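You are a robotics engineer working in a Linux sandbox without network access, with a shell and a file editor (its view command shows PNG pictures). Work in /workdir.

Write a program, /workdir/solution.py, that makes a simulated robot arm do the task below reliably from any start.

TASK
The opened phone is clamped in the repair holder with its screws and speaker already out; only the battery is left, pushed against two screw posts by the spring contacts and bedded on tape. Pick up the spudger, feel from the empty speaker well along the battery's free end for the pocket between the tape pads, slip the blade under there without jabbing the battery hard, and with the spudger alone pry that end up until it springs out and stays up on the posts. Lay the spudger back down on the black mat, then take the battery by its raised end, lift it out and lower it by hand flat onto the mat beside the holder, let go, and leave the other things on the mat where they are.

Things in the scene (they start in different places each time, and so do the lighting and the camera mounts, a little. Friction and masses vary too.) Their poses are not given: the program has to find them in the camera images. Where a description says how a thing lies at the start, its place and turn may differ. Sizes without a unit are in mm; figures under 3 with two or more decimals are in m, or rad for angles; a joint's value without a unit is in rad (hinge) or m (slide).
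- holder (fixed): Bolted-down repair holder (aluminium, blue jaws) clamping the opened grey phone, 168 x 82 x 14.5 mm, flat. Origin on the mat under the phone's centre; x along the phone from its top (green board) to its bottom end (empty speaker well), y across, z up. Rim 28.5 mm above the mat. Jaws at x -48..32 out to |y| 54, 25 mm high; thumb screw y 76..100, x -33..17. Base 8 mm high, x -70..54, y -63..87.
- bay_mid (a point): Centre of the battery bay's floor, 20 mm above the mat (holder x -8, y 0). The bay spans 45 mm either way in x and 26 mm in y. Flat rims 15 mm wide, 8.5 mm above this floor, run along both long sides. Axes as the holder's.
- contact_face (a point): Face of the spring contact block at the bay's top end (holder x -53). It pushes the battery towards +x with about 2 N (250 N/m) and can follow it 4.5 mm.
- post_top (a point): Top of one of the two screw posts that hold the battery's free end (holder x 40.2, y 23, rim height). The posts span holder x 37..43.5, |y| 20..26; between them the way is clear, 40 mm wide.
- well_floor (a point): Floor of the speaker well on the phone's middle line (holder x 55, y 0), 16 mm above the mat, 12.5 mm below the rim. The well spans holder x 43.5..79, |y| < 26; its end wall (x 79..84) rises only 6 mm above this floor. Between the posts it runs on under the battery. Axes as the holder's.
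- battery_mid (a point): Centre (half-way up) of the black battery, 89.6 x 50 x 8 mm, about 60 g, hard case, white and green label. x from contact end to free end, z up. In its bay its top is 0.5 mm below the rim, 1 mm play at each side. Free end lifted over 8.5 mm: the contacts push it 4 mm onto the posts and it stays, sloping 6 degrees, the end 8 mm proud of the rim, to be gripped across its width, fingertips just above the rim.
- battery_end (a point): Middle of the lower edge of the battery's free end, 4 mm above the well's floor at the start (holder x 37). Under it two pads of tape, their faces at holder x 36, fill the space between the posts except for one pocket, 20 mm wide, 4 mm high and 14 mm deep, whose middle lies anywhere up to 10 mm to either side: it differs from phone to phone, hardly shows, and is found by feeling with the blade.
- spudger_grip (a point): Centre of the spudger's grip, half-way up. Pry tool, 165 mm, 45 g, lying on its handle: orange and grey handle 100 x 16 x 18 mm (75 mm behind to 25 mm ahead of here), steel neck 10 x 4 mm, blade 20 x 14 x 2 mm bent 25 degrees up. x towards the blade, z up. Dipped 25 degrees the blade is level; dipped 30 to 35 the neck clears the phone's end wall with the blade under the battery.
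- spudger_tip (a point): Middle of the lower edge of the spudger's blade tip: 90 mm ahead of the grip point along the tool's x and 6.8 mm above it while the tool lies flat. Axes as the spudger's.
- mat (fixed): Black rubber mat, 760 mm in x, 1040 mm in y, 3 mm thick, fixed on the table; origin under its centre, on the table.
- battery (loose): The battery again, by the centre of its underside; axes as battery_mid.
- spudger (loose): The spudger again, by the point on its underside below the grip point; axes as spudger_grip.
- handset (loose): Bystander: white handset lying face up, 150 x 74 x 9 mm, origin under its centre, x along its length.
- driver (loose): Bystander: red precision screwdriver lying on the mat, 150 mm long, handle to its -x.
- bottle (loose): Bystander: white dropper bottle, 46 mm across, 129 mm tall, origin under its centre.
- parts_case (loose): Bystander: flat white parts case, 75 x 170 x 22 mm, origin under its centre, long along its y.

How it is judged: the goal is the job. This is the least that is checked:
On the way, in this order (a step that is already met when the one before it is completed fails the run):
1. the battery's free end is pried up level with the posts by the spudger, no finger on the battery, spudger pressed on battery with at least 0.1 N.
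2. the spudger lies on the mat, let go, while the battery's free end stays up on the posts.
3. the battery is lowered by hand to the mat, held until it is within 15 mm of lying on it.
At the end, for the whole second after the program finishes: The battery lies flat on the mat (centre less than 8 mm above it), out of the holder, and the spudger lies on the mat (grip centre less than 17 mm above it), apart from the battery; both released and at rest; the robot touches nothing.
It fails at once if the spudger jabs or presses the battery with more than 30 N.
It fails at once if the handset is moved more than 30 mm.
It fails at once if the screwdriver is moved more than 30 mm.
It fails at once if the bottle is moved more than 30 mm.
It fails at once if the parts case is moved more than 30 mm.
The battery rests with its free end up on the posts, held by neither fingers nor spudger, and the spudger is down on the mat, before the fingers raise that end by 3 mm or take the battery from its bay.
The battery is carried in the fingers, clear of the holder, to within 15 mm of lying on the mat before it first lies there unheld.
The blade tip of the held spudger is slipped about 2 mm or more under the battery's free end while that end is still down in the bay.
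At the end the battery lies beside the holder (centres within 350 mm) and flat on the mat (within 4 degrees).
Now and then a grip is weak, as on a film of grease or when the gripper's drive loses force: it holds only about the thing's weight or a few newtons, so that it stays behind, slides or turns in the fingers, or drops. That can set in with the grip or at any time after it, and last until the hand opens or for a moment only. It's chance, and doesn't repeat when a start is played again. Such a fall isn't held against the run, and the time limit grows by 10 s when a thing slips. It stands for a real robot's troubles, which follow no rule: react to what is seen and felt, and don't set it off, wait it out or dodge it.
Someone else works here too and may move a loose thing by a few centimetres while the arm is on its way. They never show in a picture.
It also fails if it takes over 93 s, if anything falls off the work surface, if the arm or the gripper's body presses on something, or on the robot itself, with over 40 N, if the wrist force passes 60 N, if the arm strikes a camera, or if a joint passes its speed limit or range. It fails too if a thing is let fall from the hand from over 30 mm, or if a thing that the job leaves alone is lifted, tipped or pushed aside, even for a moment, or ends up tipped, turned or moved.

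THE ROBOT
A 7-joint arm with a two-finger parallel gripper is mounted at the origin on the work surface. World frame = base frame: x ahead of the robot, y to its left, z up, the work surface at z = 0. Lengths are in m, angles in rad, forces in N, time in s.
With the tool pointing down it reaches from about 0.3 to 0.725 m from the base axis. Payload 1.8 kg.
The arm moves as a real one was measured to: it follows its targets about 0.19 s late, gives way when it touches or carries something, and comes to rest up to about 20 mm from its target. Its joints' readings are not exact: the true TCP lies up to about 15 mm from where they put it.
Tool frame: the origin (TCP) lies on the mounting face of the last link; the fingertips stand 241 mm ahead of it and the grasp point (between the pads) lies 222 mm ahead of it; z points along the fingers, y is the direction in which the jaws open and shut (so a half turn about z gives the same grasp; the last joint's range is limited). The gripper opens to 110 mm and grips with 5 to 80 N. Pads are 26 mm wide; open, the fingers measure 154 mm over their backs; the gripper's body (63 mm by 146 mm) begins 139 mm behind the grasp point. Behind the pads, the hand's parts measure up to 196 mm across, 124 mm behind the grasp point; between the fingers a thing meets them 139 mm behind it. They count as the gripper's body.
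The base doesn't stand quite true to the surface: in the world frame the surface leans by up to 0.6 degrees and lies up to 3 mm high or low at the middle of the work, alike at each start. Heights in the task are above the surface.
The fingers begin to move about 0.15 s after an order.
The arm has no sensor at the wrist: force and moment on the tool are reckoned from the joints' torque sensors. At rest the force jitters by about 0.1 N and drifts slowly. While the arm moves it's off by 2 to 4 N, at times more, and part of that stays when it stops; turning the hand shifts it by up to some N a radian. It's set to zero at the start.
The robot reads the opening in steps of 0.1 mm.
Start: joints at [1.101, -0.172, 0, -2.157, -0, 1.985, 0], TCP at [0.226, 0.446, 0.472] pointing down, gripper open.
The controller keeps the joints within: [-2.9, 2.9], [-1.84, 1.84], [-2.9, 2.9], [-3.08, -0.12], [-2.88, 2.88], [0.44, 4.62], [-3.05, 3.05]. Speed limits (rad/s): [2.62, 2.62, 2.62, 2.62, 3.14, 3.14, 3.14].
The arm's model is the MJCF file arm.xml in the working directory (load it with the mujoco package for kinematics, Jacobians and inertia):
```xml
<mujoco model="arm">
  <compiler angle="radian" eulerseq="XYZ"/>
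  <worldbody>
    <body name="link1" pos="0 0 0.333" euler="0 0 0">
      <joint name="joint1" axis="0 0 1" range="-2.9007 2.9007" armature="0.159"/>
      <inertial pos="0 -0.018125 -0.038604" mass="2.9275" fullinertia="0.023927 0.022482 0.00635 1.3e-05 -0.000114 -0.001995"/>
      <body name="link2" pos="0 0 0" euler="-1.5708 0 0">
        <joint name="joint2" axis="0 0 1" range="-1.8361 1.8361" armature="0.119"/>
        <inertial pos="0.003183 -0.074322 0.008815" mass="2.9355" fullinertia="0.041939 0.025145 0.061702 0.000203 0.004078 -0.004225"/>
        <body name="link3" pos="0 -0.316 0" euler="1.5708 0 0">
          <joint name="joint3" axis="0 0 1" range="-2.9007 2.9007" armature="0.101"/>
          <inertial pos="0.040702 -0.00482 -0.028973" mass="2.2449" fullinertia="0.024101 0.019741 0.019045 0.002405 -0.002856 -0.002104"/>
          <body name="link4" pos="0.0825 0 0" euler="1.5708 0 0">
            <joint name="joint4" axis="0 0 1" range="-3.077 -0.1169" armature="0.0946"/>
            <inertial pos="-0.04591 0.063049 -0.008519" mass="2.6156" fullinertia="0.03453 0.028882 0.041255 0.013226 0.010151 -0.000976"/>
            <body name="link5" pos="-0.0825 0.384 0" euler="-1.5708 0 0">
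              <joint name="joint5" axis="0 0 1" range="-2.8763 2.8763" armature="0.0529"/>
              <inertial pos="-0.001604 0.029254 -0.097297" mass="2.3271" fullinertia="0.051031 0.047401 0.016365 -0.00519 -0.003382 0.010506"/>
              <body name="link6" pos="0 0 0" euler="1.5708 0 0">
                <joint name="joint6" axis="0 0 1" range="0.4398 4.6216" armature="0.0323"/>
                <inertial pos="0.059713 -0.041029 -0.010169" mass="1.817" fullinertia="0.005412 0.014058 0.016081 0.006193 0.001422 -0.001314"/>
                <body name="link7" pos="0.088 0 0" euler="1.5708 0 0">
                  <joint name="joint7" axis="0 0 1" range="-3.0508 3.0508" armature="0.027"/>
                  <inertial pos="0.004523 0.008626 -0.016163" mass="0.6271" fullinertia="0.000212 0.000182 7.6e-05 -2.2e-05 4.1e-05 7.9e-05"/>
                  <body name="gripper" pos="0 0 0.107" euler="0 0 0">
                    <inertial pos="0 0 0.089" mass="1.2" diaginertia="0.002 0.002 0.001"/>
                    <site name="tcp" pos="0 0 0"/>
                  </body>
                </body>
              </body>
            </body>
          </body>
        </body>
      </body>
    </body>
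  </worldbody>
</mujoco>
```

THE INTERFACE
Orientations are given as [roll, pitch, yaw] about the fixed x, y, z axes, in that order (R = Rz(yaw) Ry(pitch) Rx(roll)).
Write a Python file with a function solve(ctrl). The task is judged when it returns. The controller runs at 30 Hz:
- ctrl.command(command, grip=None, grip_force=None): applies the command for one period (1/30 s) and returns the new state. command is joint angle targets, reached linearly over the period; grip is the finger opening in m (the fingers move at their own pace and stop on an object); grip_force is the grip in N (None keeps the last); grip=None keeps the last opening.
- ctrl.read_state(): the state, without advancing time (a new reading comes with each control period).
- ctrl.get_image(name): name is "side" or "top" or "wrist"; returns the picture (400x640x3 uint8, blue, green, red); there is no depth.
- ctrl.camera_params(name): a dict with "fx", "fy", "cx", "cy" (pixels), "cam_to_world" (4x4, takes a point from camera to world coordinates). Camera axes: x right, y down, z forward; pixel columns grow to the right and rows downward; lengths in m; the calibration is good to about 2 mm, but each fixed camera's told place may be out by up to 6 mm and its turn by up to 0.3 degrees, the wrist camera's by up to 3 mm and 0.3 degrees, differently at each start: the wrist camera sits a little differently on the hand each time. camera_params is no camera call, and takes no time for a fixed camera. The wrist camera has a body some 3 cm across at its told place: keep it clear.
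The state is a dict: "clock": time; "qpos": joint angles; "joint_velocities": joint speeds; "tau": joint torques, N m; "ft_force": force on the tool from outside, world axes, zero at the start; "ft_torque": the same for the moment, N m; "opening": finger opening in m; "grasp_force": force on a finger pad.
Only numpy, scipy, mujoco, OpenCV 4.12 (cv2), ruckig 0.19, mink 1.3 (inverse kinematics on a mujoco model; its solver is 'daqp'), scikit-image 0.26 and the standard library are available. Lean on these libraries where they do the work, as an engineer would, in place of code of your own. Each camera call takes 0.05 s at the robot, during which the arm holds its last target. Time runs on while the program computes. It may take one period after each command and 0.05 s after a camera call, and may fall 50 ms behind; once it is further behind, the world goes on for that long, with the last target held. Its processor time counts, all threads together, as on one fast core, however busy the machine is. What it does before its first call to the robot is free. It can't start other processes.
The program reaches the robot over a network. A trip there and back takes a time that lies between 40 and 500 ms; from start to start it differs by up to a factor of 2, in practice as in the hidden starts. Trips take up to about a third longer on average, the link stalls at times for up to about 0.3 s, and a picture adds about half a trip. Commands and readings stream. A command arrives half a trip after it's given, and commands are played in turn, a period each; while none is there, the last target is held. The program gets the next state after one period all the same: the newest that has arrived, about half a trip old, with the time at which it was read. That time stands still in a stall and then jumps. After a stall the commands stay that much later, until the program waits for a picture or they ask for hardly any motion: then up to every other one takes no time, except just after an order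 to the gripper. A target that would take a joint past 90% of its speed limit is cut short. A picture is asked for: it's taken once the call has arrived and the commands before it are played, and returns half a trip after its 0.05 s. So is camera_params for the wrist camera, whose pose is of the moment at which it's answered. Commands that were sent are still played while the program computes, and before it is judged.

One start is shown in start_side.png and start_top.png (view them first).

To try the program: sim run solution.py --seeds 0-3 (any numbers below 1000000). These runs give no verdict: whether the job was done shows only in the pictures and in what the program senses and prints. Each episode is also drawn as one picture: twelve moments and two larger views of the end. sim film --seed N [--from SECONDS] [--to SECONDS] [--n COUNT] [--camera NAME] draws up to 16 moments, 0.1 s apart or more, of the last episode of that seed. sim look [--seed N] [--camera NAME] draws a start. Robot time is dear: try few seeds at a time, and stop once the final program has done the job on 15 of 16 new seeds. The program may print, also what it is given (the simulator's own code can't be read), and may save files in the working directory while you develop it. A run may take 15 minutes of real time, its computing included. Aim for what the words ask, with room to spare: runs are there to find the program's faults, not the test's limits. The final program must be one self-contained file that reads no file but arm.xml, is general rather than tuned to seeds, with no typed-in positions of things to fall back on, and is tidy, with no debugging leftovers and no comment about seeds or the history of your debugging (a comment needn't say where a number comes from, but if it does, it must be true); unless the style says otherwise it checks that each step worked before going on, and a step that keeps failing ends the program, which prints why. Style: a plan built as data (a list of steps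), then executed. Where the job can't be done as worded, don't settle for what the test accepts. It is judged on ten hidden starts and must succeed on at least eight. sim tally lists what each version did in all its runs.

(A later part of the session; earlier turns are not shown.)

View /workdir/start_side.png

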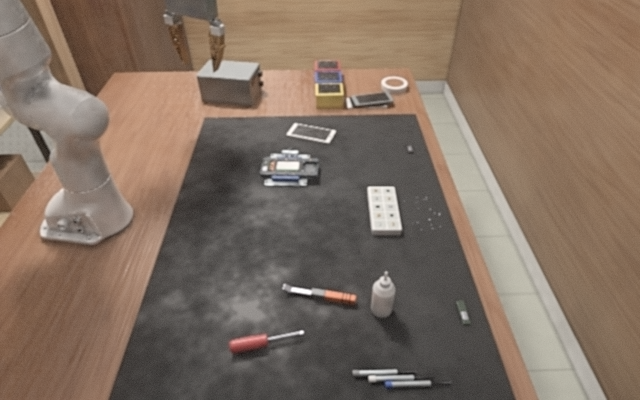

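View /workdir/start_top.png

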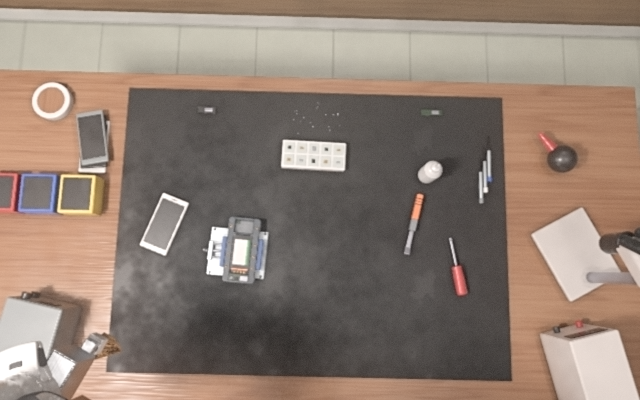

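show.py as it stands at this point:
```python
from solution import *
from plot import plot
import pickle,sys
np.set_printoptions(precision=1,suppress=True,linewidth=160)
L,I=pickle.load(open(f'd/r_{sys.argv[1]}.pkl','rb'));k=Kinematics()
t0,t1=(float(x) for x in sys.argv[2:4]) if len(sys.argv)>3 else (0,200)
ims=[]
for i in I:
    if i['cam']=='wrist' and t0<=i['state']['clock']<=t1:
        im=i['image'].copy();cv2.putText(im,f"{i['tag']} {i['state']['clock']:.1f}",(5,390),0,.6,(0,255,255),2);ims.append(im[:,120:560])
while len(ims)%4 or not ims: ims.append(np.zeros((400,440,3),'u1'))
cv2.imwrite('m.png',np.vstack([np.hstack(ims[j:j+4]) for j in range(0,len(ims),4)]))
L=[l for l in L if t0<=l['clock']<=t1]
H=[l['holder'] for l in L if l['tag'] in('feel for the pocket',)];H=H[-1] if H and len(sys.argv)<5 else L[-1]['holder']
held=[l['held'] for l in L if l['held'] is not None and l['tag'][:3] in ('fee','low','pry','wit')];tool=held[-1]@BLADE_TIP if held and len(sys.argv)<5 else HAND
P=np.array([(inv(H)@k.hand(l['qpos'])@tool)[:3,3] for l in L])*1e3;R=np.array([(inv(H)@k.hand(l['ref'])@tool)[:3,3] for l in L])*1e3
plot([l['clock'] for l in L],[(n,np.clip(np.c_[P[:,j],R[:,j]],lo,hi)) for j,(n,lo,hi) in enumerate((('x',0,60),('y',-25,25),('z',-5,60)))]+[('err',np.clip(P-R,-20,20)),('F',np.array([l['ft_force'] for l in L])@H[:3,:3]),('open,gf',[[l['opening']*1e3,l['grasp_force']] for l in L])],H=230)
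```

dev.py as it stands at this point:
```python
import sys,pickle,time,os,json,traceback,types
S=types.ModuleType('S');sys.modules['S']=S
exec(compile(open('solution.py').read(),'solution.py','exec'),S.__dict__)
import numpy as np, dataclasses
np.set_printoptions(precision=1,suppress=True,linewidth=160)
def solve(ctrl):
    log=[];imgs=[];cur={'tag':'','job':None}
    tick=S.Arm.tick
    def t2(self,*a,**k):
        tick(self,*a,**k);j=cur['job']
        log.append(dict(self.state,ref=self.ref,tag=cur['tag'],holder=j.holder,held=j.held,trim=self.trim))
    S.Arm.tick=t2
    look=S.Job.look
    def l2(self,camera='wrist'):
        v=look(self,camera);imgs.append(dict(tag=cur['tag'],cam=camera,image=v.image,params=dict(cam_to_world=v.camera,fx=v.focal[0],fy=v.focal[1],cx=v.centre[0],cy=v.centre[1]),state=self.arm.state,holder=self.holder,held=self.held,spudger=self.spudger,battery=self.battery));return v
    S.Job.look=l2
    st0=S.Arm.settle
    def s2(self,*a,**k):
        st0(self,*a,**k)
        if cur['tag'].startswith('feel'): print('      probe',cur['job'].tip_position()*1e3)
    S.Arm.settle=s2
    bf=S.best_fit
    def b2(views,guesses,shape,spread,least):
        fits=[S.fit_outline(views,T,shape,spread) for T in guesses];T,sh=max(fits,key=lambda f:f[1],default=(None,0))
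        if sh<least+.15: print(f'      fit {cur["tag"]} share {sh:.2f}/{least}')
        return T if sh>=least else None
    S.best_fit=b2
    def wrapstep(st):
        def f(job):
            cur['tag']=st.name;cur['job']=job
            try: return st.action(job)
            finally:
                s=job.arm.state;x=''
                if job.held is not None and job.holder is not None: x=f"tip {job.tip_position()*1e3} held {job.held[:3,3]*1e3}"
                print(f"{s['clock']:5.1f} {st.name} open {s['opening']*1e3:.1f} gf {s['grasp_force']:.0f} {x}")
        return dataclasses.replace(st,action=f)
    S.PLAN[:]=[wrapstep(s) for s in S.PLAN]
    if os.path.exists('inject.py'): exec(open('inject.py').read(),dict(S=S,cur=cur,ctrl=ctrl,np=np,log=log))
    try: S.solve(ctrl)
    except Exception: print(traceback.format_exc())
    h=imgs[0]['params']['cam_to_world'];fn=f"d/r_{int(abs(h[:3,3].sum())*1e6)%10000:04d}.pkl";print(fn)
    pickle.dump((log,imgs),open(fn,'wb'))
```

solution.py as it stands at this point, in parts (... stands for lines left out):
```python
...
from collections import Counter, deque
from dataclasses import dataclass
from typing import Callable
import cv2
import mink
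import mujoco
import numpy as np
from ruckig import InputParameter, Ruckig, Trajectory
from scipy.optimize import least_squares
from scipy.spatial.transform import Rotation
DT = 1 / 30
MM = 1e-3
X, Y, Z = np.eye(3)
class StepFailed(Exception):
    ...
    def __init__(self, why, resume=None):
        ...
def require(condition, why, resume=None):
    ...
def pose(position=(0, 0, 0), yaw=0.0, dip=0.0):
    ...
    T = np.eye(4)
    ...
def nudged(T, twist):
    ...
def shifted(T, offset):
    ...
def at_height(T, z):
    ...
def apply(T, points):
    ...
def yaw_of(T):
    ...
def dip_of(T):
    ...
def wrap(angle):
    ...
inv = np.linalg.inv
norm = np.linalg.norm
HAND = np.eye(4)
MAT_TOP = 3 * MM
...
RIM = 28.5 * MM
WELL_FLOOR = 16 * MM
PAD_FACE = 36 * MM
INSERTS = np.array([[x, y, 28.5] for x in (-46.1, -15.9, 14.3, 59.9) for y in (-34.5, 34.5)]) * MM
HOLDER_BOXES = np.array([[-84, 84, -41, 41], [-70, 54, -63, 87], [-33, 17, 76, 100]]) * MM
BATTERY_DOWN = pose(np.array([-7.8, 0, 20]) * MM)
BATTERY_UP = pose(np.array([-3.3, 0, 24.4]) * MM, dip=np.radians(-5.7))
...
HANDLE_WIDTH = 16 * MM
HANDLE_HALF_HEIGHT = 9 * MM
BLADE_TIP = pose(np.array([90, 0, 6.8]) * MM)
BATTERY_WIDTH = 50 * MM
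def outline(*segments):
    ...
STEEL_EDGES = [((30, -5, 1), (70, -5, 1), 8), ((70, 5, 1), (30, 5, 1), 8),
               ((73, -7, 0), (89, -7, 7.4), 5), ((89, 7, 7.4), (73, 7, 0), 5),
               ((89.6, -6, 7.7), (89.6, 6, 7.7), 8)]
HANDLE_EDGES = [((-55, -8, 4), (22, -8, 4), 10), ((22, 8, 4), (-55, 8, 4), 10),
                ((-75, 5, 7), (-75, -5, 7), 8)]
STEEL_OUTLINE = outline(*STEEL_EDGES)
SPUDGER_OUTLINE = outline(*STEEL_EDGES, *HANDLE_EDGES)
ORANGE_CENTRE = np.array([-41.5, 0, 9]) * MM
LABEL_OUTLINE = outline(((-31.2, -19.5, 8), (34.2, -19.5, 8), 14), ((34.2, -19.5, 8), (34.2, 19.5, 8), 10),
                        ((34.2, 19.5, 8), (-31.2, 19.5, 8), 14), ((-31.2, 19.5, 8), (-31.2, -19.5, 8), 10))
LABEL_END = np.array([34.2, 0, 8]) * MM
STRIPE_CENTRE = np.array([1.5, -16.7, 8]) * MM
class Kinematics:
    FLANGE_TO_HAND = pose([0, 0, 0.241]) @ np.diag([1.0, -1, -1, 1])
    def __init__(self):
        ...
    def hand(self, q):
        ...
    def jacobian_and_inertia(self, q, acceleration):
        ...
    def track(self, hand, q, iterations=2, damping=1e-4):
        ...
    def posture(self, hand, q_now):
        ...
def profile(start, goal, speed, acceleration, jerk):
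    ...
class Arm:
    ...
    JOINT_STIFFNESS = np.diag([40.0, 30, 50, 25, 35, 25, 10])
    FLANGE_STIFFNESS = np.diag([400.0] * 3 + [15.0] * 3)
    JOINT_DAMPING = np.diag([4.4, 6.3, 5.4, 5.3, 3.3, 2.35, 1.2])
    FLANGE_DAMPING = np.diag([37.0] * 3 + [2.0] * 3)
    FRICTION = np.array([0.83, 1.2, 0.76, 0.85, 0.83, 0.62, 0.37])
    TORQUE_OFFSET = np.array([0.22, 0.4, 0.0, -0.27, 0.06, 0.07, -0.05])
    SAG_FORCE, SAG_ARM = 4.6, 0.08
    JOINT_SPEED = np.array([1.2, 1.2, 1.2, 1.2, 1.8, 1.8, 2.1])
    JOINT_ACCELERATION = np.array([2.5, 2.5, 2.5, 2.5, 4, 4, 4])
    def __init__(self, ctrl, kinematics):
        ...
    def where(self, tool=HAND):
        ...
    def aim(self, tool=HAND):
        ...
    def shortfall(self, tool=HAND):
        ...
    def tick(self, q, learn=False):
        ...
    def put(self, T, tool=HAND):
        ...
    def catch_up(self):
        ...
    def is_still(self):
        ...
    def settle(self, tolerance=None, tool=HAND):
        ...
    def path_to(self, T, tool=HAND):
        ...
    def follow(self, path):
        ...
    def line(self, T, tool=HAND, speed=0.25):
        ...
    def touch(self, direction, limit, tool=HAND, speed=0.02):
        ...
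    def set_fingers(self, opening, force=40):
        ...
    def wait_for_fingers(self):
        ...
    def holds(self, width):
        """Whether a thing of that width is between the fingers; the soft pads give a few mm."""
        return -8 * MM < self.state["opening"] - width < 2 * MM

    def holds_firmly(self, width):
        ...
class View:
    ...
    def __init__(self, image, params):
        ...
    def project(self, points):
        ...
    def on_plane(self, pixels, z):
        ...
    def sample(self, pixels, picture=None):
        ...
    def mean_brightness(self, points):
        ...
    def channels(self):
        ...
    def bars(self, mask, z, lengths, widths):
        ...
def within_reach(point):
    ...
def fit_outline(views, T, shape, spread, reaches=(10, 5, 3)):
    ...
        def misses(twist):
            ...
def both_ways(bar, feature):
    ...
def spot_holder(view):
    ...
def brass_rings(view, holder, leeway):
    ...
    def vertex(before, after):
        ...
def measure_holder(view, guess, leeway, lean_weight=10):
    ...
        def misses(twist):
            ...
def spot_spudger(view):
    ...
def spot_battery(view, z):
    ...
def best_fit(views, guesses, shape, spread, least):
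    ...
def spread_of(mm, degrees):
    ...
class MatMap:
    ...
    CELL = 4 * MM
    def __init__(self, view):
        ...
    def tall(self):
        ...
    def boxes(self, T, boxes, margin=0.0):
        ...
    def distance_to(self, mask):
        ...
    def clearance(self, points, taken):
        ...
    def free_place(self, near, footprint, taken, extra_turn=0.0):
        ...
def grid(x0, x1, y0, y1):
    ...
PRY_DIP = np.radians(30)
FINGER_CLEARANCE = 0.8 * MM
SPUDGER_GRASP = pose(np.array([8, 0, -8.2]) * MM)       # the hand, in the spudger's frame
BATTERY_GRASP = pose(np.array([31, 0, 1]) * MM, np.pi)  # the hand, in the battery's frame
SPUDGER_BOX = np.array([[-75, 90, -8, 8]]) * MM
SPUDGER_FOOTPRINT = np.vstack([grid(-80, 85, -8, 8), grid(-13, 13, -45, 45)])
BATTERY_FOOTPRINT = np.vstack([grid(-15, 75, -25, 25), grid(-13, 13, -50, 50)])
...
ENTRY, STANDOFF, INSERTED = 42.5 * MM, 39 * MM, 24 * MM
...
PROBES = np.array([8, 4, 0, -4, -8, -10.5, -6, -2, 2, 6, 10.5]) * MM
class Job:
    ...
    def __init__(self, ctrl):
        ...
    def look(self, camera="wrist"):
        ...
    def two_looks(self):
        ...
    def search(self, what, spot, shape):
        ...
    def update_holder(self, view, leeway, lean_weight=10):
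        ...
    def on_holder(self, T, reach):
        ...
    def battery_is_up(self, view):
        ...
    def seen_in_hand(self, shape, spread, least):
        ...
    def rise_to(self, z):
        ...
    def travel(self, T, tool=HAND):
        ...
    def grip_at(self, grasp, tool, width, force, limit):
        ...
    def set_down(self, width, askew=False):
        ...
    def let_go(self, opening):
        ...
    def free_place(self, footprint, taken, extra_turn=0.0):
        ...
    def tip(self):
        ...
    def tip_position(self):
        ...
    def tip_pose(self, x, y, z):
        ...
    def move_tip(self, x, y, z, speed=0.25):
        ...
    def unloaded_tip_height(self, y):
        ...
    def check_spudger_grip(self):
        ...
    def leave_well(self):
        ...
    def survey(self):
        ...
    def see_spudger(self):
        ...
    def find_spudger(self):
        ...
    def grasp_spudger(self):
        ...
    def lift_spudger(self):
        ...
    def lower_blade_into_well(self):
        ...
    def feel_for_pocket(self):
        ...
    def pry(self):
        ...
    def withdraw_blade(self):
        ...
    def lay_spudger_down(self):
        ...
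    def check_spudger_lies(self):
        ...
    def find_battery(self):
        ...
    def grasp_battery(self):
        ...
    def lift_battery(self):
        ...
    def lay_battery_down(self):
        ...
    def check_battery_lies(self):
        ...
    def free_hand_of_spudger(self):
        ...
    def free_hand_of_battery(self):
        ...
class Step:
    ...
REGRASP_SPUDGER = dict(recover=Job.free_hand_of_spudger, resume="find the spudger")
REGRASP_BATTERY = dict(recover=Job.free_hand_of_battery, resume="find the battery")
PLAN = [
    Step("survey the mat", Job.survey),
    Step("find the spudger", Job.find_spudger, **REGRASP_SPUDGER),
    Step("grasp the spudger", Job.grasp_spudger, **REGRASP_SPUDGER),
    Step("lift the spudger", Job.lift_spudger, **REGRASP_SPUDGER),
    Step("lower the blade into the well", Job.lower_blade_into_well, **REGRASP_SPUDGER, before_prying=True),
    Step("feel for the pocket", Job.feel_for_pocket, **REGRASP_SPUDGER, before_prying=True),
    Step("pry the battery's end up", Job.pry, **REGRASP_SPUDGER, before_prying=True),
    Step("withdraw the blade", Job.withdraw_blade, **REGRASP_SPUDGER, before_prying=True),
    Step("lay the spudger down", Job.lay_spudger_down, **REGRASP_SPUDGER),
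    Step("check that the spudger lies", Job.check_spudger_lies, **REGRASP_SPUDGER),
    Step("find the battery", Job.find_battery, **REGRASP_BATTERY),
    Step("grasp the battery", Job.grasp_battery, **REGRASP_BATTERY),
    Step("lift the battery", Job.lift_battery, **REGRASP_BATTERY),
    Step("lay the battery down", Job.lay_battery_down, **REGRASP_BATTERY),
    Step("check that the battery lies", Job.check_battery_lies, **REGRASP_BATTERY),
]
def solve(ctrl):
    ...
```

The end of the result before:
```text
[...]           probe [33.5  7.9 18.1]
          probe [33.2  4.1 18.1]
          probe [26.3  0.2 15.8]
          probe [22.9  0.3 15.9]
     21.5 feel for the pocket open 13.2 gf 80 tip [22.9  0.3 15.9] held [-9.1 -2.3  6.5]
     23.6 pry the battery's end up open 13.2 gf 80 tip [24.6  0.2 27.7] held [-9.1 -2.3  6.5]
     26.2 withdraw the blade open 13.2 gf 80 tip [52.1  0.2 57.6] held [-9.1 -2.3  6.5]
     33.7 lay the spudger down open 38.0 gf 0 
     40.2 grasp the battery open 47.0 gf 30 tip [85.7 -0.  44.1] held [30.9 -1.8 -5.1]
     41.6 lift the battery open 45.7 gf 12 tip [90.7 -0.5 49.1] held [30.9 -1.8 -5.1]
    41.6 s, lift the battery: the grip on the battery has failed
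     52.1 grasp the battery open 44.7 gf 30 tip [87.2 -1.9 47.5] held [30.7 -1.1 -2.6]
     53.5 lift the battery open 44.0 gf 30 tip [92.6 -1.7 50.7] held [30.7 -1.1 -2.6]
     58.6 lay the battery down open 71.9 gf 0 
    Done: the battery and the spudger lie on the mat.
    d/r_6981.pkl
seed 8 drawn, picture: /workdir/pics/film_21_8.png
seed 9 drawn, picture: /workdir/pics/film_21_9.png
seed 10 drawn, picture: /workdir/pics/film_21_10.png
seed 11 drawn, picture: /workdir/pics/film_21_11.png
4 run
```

```bash
cd /workdir; python show.py 6981 36 61 h
```

View /workdir/p.png

View /workdir/m.png

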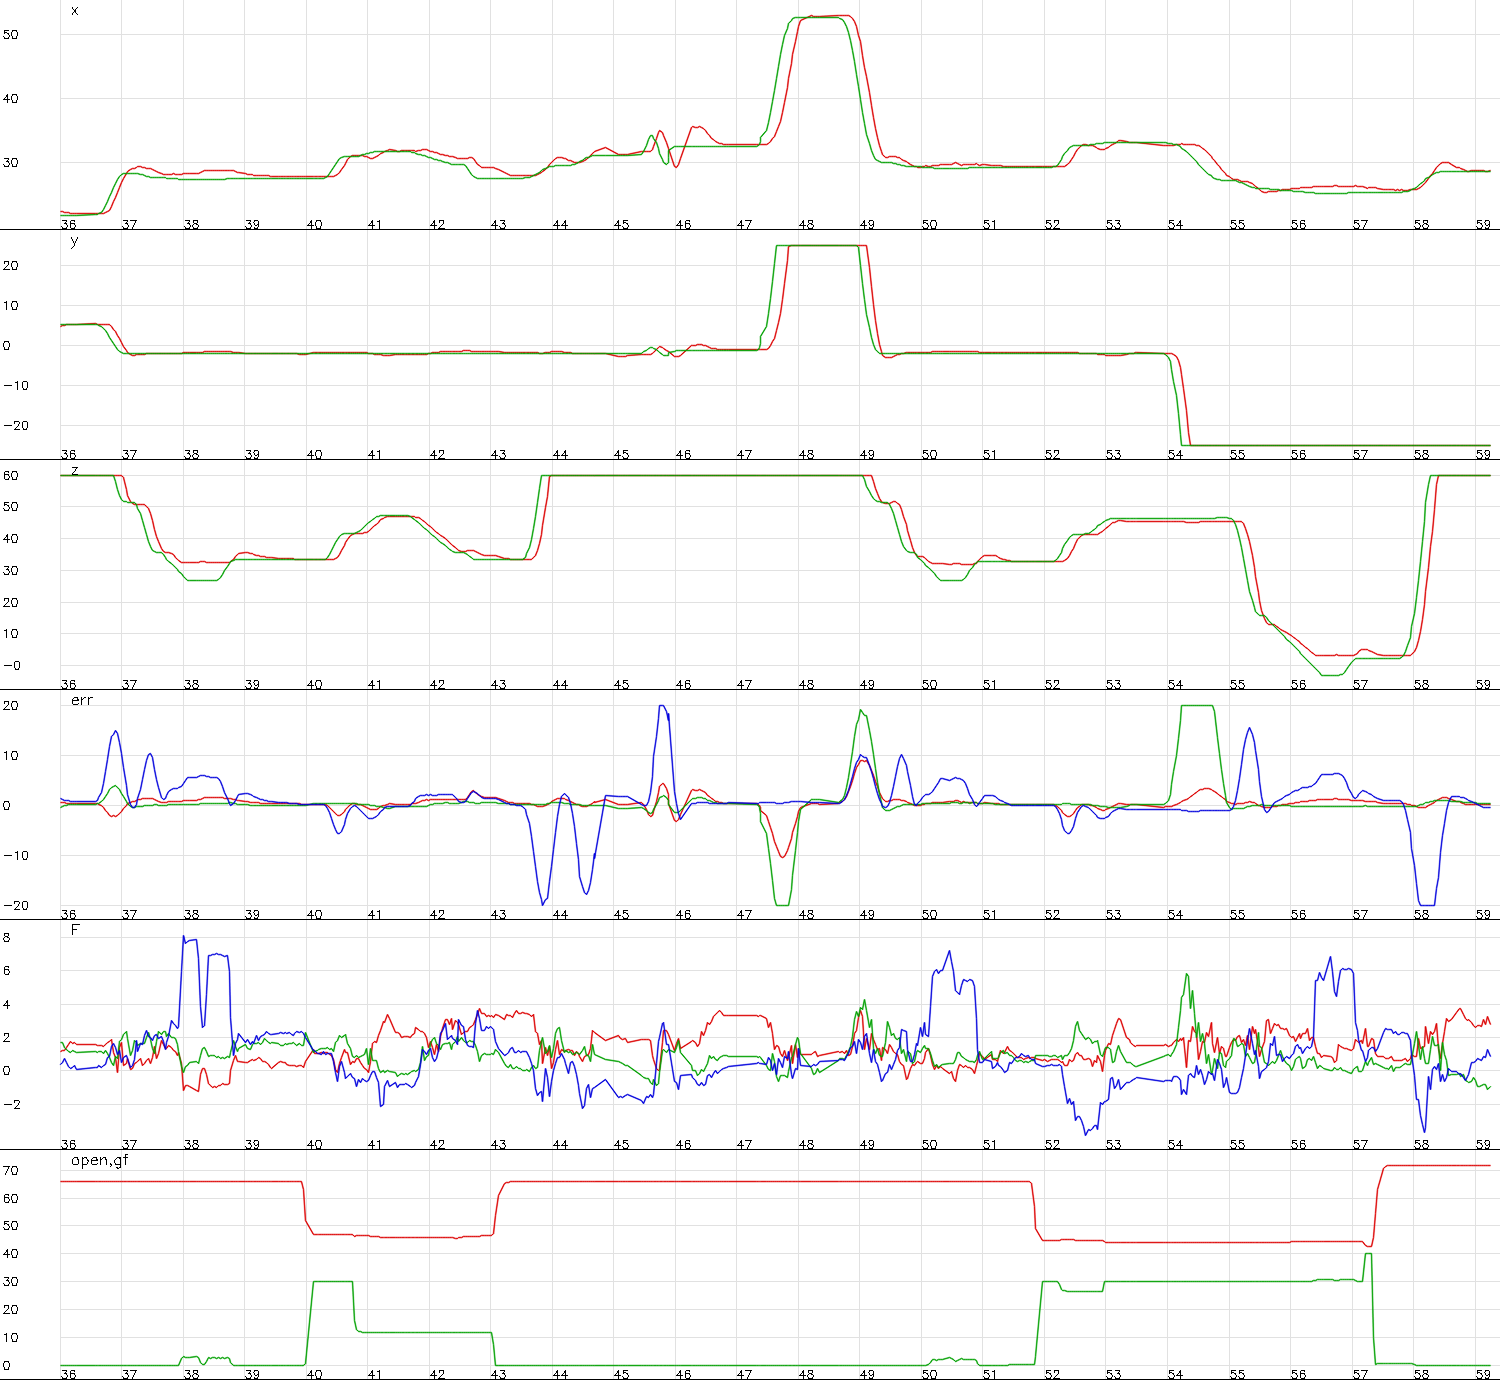

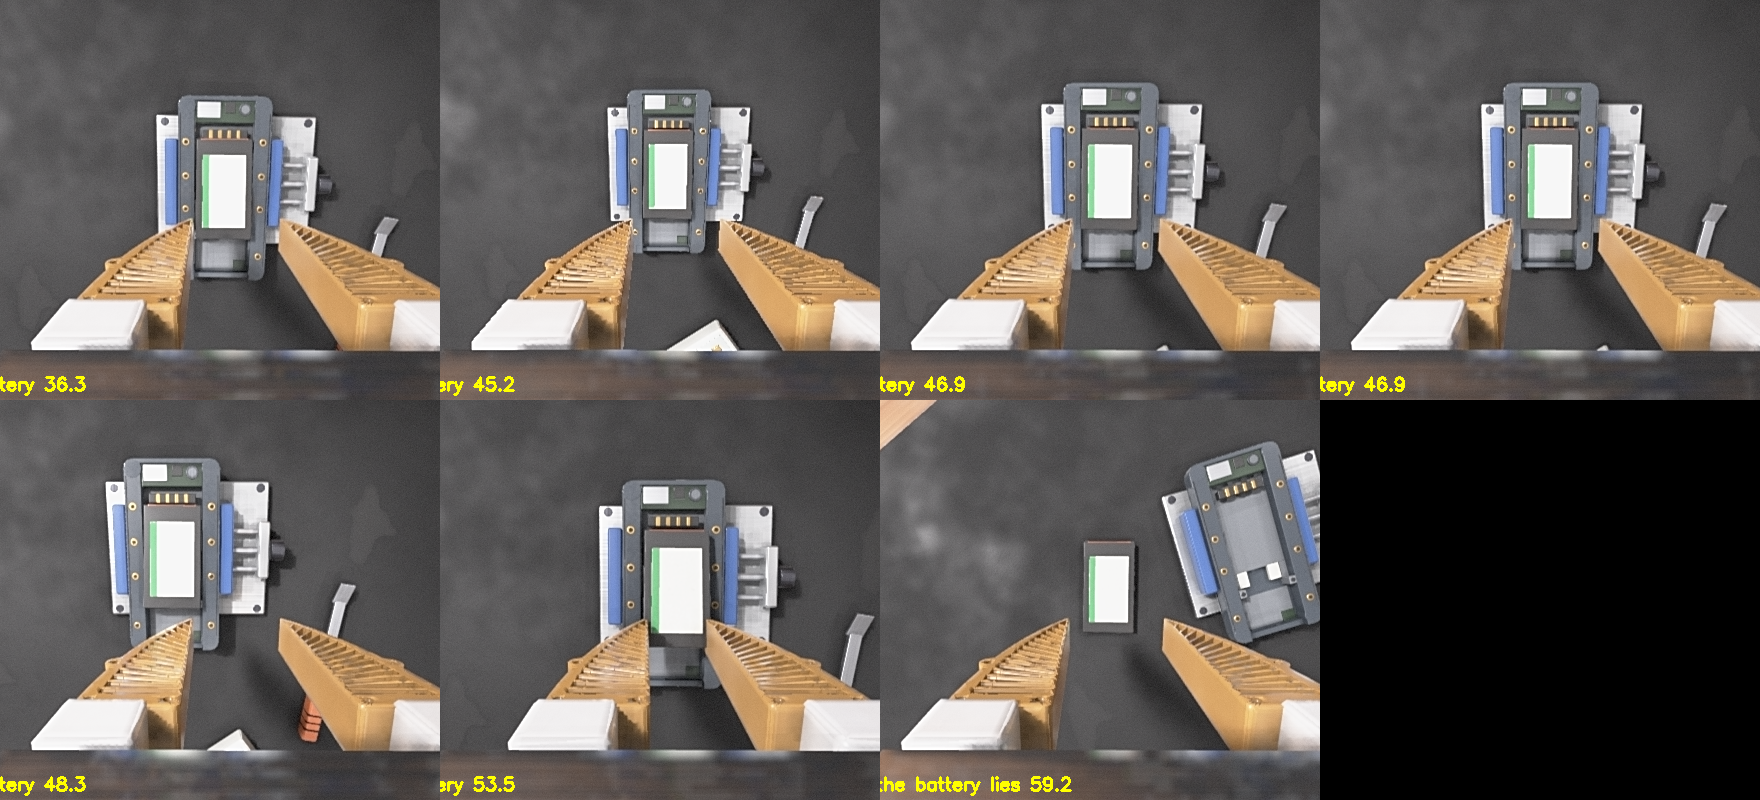

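```bash
cd /workdir; sed -i 's/-8 \* MM < self.state/-10 * MM < self.state/' solution.py
cat > inject.py <<'E'
import json
h=np.array(ctrl.camera_params('top')['cam_to_world']);key=f"{int(abs(h[:3,3].sum())*1e6)%10000:04d}"
tag,after,opening,dur=json.load(open('inject.json'))[key]
st={'n':0,'on':0,'done':False};tk=S.Arm.tick
def t(self,*a,**k):
    if cur['tag'].startswith(tag): st['n']+=1
    if not st['done'] and st['n']>after*30:
        if st['on']==0: self.order={'grip':opening};print('      INJECT',tag,self.state['clock'])
        elif self.order: st['done']=True
        elif st['on']>dur*30: self.order={'grip':0.0};st['done']=True
        st['on']+=1
    tk(self,*a,**k)
S.Arm.tick=t
E
echo '{"8541":["lower",0.9,0.024,0.3],"6832":["pry",0.4,0.024,0.8],"0260":["lay the battery",0.15,0.056,0.3],"6981":["feel",0.3,0.0159,100]}' > inject.json
sim run dev.py --seeds 8-11 | grep -v -e 'survey' -e 'check that.* open'
```

```text
seed 8: ran (24.21 s, 0.48 s of it while the program computed)
  peaks (forces smoothed over 0.04 s; joint_speed as a share of its limit): {'wrist_N': 6.65, 'joint_speed': 0.65}; upsets: ['spudger was moved 16 mm at 1.4 s']
  printed:
      2.6 find the spudger open 55.0 gf 0 
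      7.3 grasp the spudger open 13.2 gf 80 tip [ -56.2 -152.3   17.1] held [-8.   0.   8.2]
      8.6 lift the spudger open 13.2 gf 80 tip [ -56.4 -151.    86. ] held [-6.7 -0.5  8.2]
          INJECT lower 9.7
     10.7 lower the blade into the well open 0.5 gf 0 tip [-5.2 -0.2 70.2] held [-6.7 -0.5  8.2]
    10.7 s, lower the blade into the well: the grip on the spudger has failed
          fit find the spudger share 0.00/0.6
          fit find the spudger share 0.53/0.6
     15.5 find the spudger open 55.0 gf 0 
    15.5 s, find the spudger: the spudger is not under the hand
          fit find the spudger share 0.60/0.6
          fit find the spudger share 0.00/0.6
          fit find the spudger share 0.52/0.6
     18.9 find the spudger open 55.0 gf 0 
    18.9 s, find the spudger: the spudger is not under the hand
          fit find the spudger share 0.61/0.6
          fit find the spudger share 0.55/0.6
     22.1 find the spudger open 55.0 gf 0 
    22.1 s, find the spudger: the spudger is not under the hand
    Giving up at 'find the spudger': it failed 3 times
    d/r_8541.pkl
seed 9: stopped at 28.24 s: the force at the wrist passed 60 N (28.24 s, 0.32 s of it while the program computed)
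  peaks (forces smoothed over 0.04 s; joint_speed as a share of its limit): {'wrist_N': 63.61, 'joint_speed': 0.64}; upsets: ['spudger was moved 22 mm at 1.3 s']
  printed:
      2.6 find the spudger open 55.0 gf 0 
      6.9 grasp the spudger open 13.2 gf 80 tip [-80.8 364.3  17.1] held [-8.   0.   8.2]
      8.2 lift the spudger open 13.2 gf 80 tip [-83.5 367.4  86.2] held [-9.9 -2.5  8.2]
     14.7 lower the blade into the well open 13.2 gf 80 tip [43.2  8.  15.8] held [-9.9 -2.7  6.7]
          probe [35.7  7.5 17.6]
          probe [35.5  3.6 17.5]
          probe [25.4 -1.  15.4]
          probe [22.2 -0.7 15.6]
     19.9 feel for the pocket open 13.2 gf 80 tip [22.2 -0.7 15.6] held [-9.9 -2.7  6.7]
          INJECT pry 20.3333
     20.5 pry the battery's end up open 13.8 gf 31 tip [24.  -1.1 17. ] held [-9.9 -2.7  6.7]
    20.5 s, pry the battery's end up: the grip on the spudger has failed
      while putting the spudger down: the spudger has dropped
          fit find the spudger share 0.71/0.6
     27.3 find the spudger open 55.0 gf 0 
     28.2 grasp the spudger open 54.9 gf 28 
seed 10: ran (79.39 s, 0.43 s of it while the program computed)
  peaks (forces smoothed over 0.04 s; joint_speed as a share of its limit): {'wrist_N': 20.98, 'joint_speed': 0.52}
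  printed:
      2.9 find the spudger open 55.0 gf 0 
      8.2 grasp the spudger open 13.2 gf 80 tip [  57.4 -150.    17.4] held [-8.   0.   8.2]
      9.6 lift the spudger open 13.2 gf 80 tip [  55.4 -149.1   86.1] held [-7.4  1.4  8.2]
     15.8 lower the blade into the well open 13.2 gf 80 tip [44.5  8.4 15.8] held [-7.1  1.   4. ]
          probe [33.5  8.2 17.8]
          probe [33.3  4.3 17.9]
          probe [33.2  0.2 17.8]
          probe [26.8 -3.9 15.8]
          probe [22.8 -3.8 15.8]
     22.7 feel for the pocket open 13.2 gf 80 tip [22.8 -3.8 15.8] held [-7.1  1.   4. ]
     24.7 pry the battery's end up open 13.2 gf 80 tip [24.4 -3.8 27.7] held [-7.1  1.   4. ]
     27.4 withdraw the blade open 13.2 gf 80 tip [52.2 -3.8 57.5] held [-7.1  1.   4. ]
     35.4 lay the spudger down open 38.0 gf 0 
     38.3 find the battery open 66.0 gf 0 
     42.4 grasp the battery open 47.1 gf 30 tip [85.8 -0.1 44.7] held [31.   1.9 -5.1]
     43.8 lift the battery open 47.1 gf 30 tip [90.8 -0.3 50.5] held [31.   1.9 -5.1]
          INJECT lay the battery 44.0667
     45.0 lay the battery down open 0.5 gf 0 tip [  83.  -167.7   49.5] held [31.   1.9 -5.1]
    45.0 s, lay the battery down: the battery has dropped
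     51.1 find the battery open 66.0 gf 0 
     54.9 grasp the battery open 12.8 gf 29 
    54.9 s, grasp the battery: the fingers have no firm grip
     60.5 find the battery open 66.0 gf 0 
     65.1 grasp the battery open 0.5 gf 1 
    65.1 s, grasp the battery: the fingers have no firm grip
     70.7 find the battery open 66.0 gf 0 
     75.3 grasp the battery open 0.5 gf 1 
    75.3 s, grasp the battery: the fingers have no firm grip
    Giving up at 'grasp the battery': it failed 3 times
    d/r_0260.pkl
seed 11: ran (96.92 s, 0.49 s of it while the program computed)
  peaks (forces smoothed over 0.04 s; joint_speed as a share of its limit): {'wrist_N': 8.07, 'joint_speed': 0.63}
  printed:
      2.9 find the spudger open 55.0 gf 0 
      7.6 grasp the spudger open 13.2 gf 80 tip [  51.3 -342.2   16.8] held [-8.   0.   8.2]
      9.0 lift the spudger open 13.2 gf 80 tip [  48.1 -342.    86. ] held [-9.2 -2.1  8.2]
     17.0 lower the blade into the well open 10.5 gf 80 tip [39.8  7.3 15.1] held [-9.6 -1.  16.8]
          INJECT feel 17.3333
          probe [28.8  7.7 15.9]
          probe [23.4  7.8 14.3]
     19.1 feel for the pocket open 15.9 gf 1 tip [23.4  7.8 14.3] held [-9.6 -1.  16.8]
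    19.1 s, feel for the pocket: the grip on the spudger has failed
          probe [ 35.1 156.8  89.9]
          fit feel for the pocket share 0.00/0.8
          probe [ 34.8 156.6  84.3]
          probe [ 34.6 156.6  77.7]
          probe [ 34.9 156.8  72.3]
          probe [ 32.8 155.7  26.9]
          fit find the spudger share 0.00/0.6
     30.7 find the spudger open 55.0 gf 0 
    30.7 s, find the spudger: the spudger is not under the hand
          fit find the spudger share 0.00/0.6
     36.2 find the spudger open 55.0 gf 0 
     41.5 grasp the spudger open 10.4 gf 80 tip [32.3  3.3 45.9] held [-8.   0.   8.2]
          fit lift the spudger share 0.56/0.7
     43.3 lift the spudger open 10.4 gf 80 tip [67.4  3.2 96.3] held [-8.   0.   8.2]
    43.3 s, lift the spudger: the spudger does not sit straight in the fingers
          fit lift the spudger share 0.59/0.8
     50.0 find the spudger open 55.0 gf 0 
     55.3 grasp the spudger open 10.9 gf 80 tip [ 10.6 159.4  18.4] held [-8.   0.   8.2]
     56.6 lift the spudger open 10.9 gf 80 tip [ 11.2 161.9  85.1] held [-7.1 -1.8  8.2]
     64.0 lower the blade into the well open 10.9 gf 80 tip [48.6  9.7 12. ] held [-6.8 -2.5  2.4]
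          probe [33.2  7.9 18.4]
          probe [32.9  4.2 18.4]
          probe [25.6  0.3 14.6]
          probe [22.1  0.3 15.3]
     69.6 feel for the pocket open 10.9 gf 80 tip [22.1  0.3 15.3] held [-6.8 -2.5  2.4]
     71.7 pry the battery's end up open 10.9 gf 80 tip [24.7 -0.2 27.7] held [-6.8 -2.5  2.4]
     74.3 withdraw the blade open 10.9 gf 80 tip [52.2 -0.6 57.5] held [-6.8 -2.5  2.4]
     82.0 lay the spudger down open 38.0 gf 0 
     84.6 find the battery open 66.0 gf 0 
     88.4 grasp the battery open 44.4 gf 30 tip [85.7 -0.  43.5] held [30.9 -1.9 -5.1]
     89.8 lift the battery open 44.4 gf 30 tip [91.1 -0.  48.5] held [30.9 -1.9 -5.1]
     94.7 lay the battery down open 72.1 gf 0 
    Done: the battery and the spudger lie on the mat.
    d/r_6981.pkl
seed 8 drawn, picture: /workdir/pics/film_25_8.png
seed 9 drawn, picture: /workdir/pics/film_25_9.png
seed 10 drawn, picture: /workdir/pics/film_25_10.png
seed 11 drawn, picture: /workdir/pics/film_25_11.png
4 run
```

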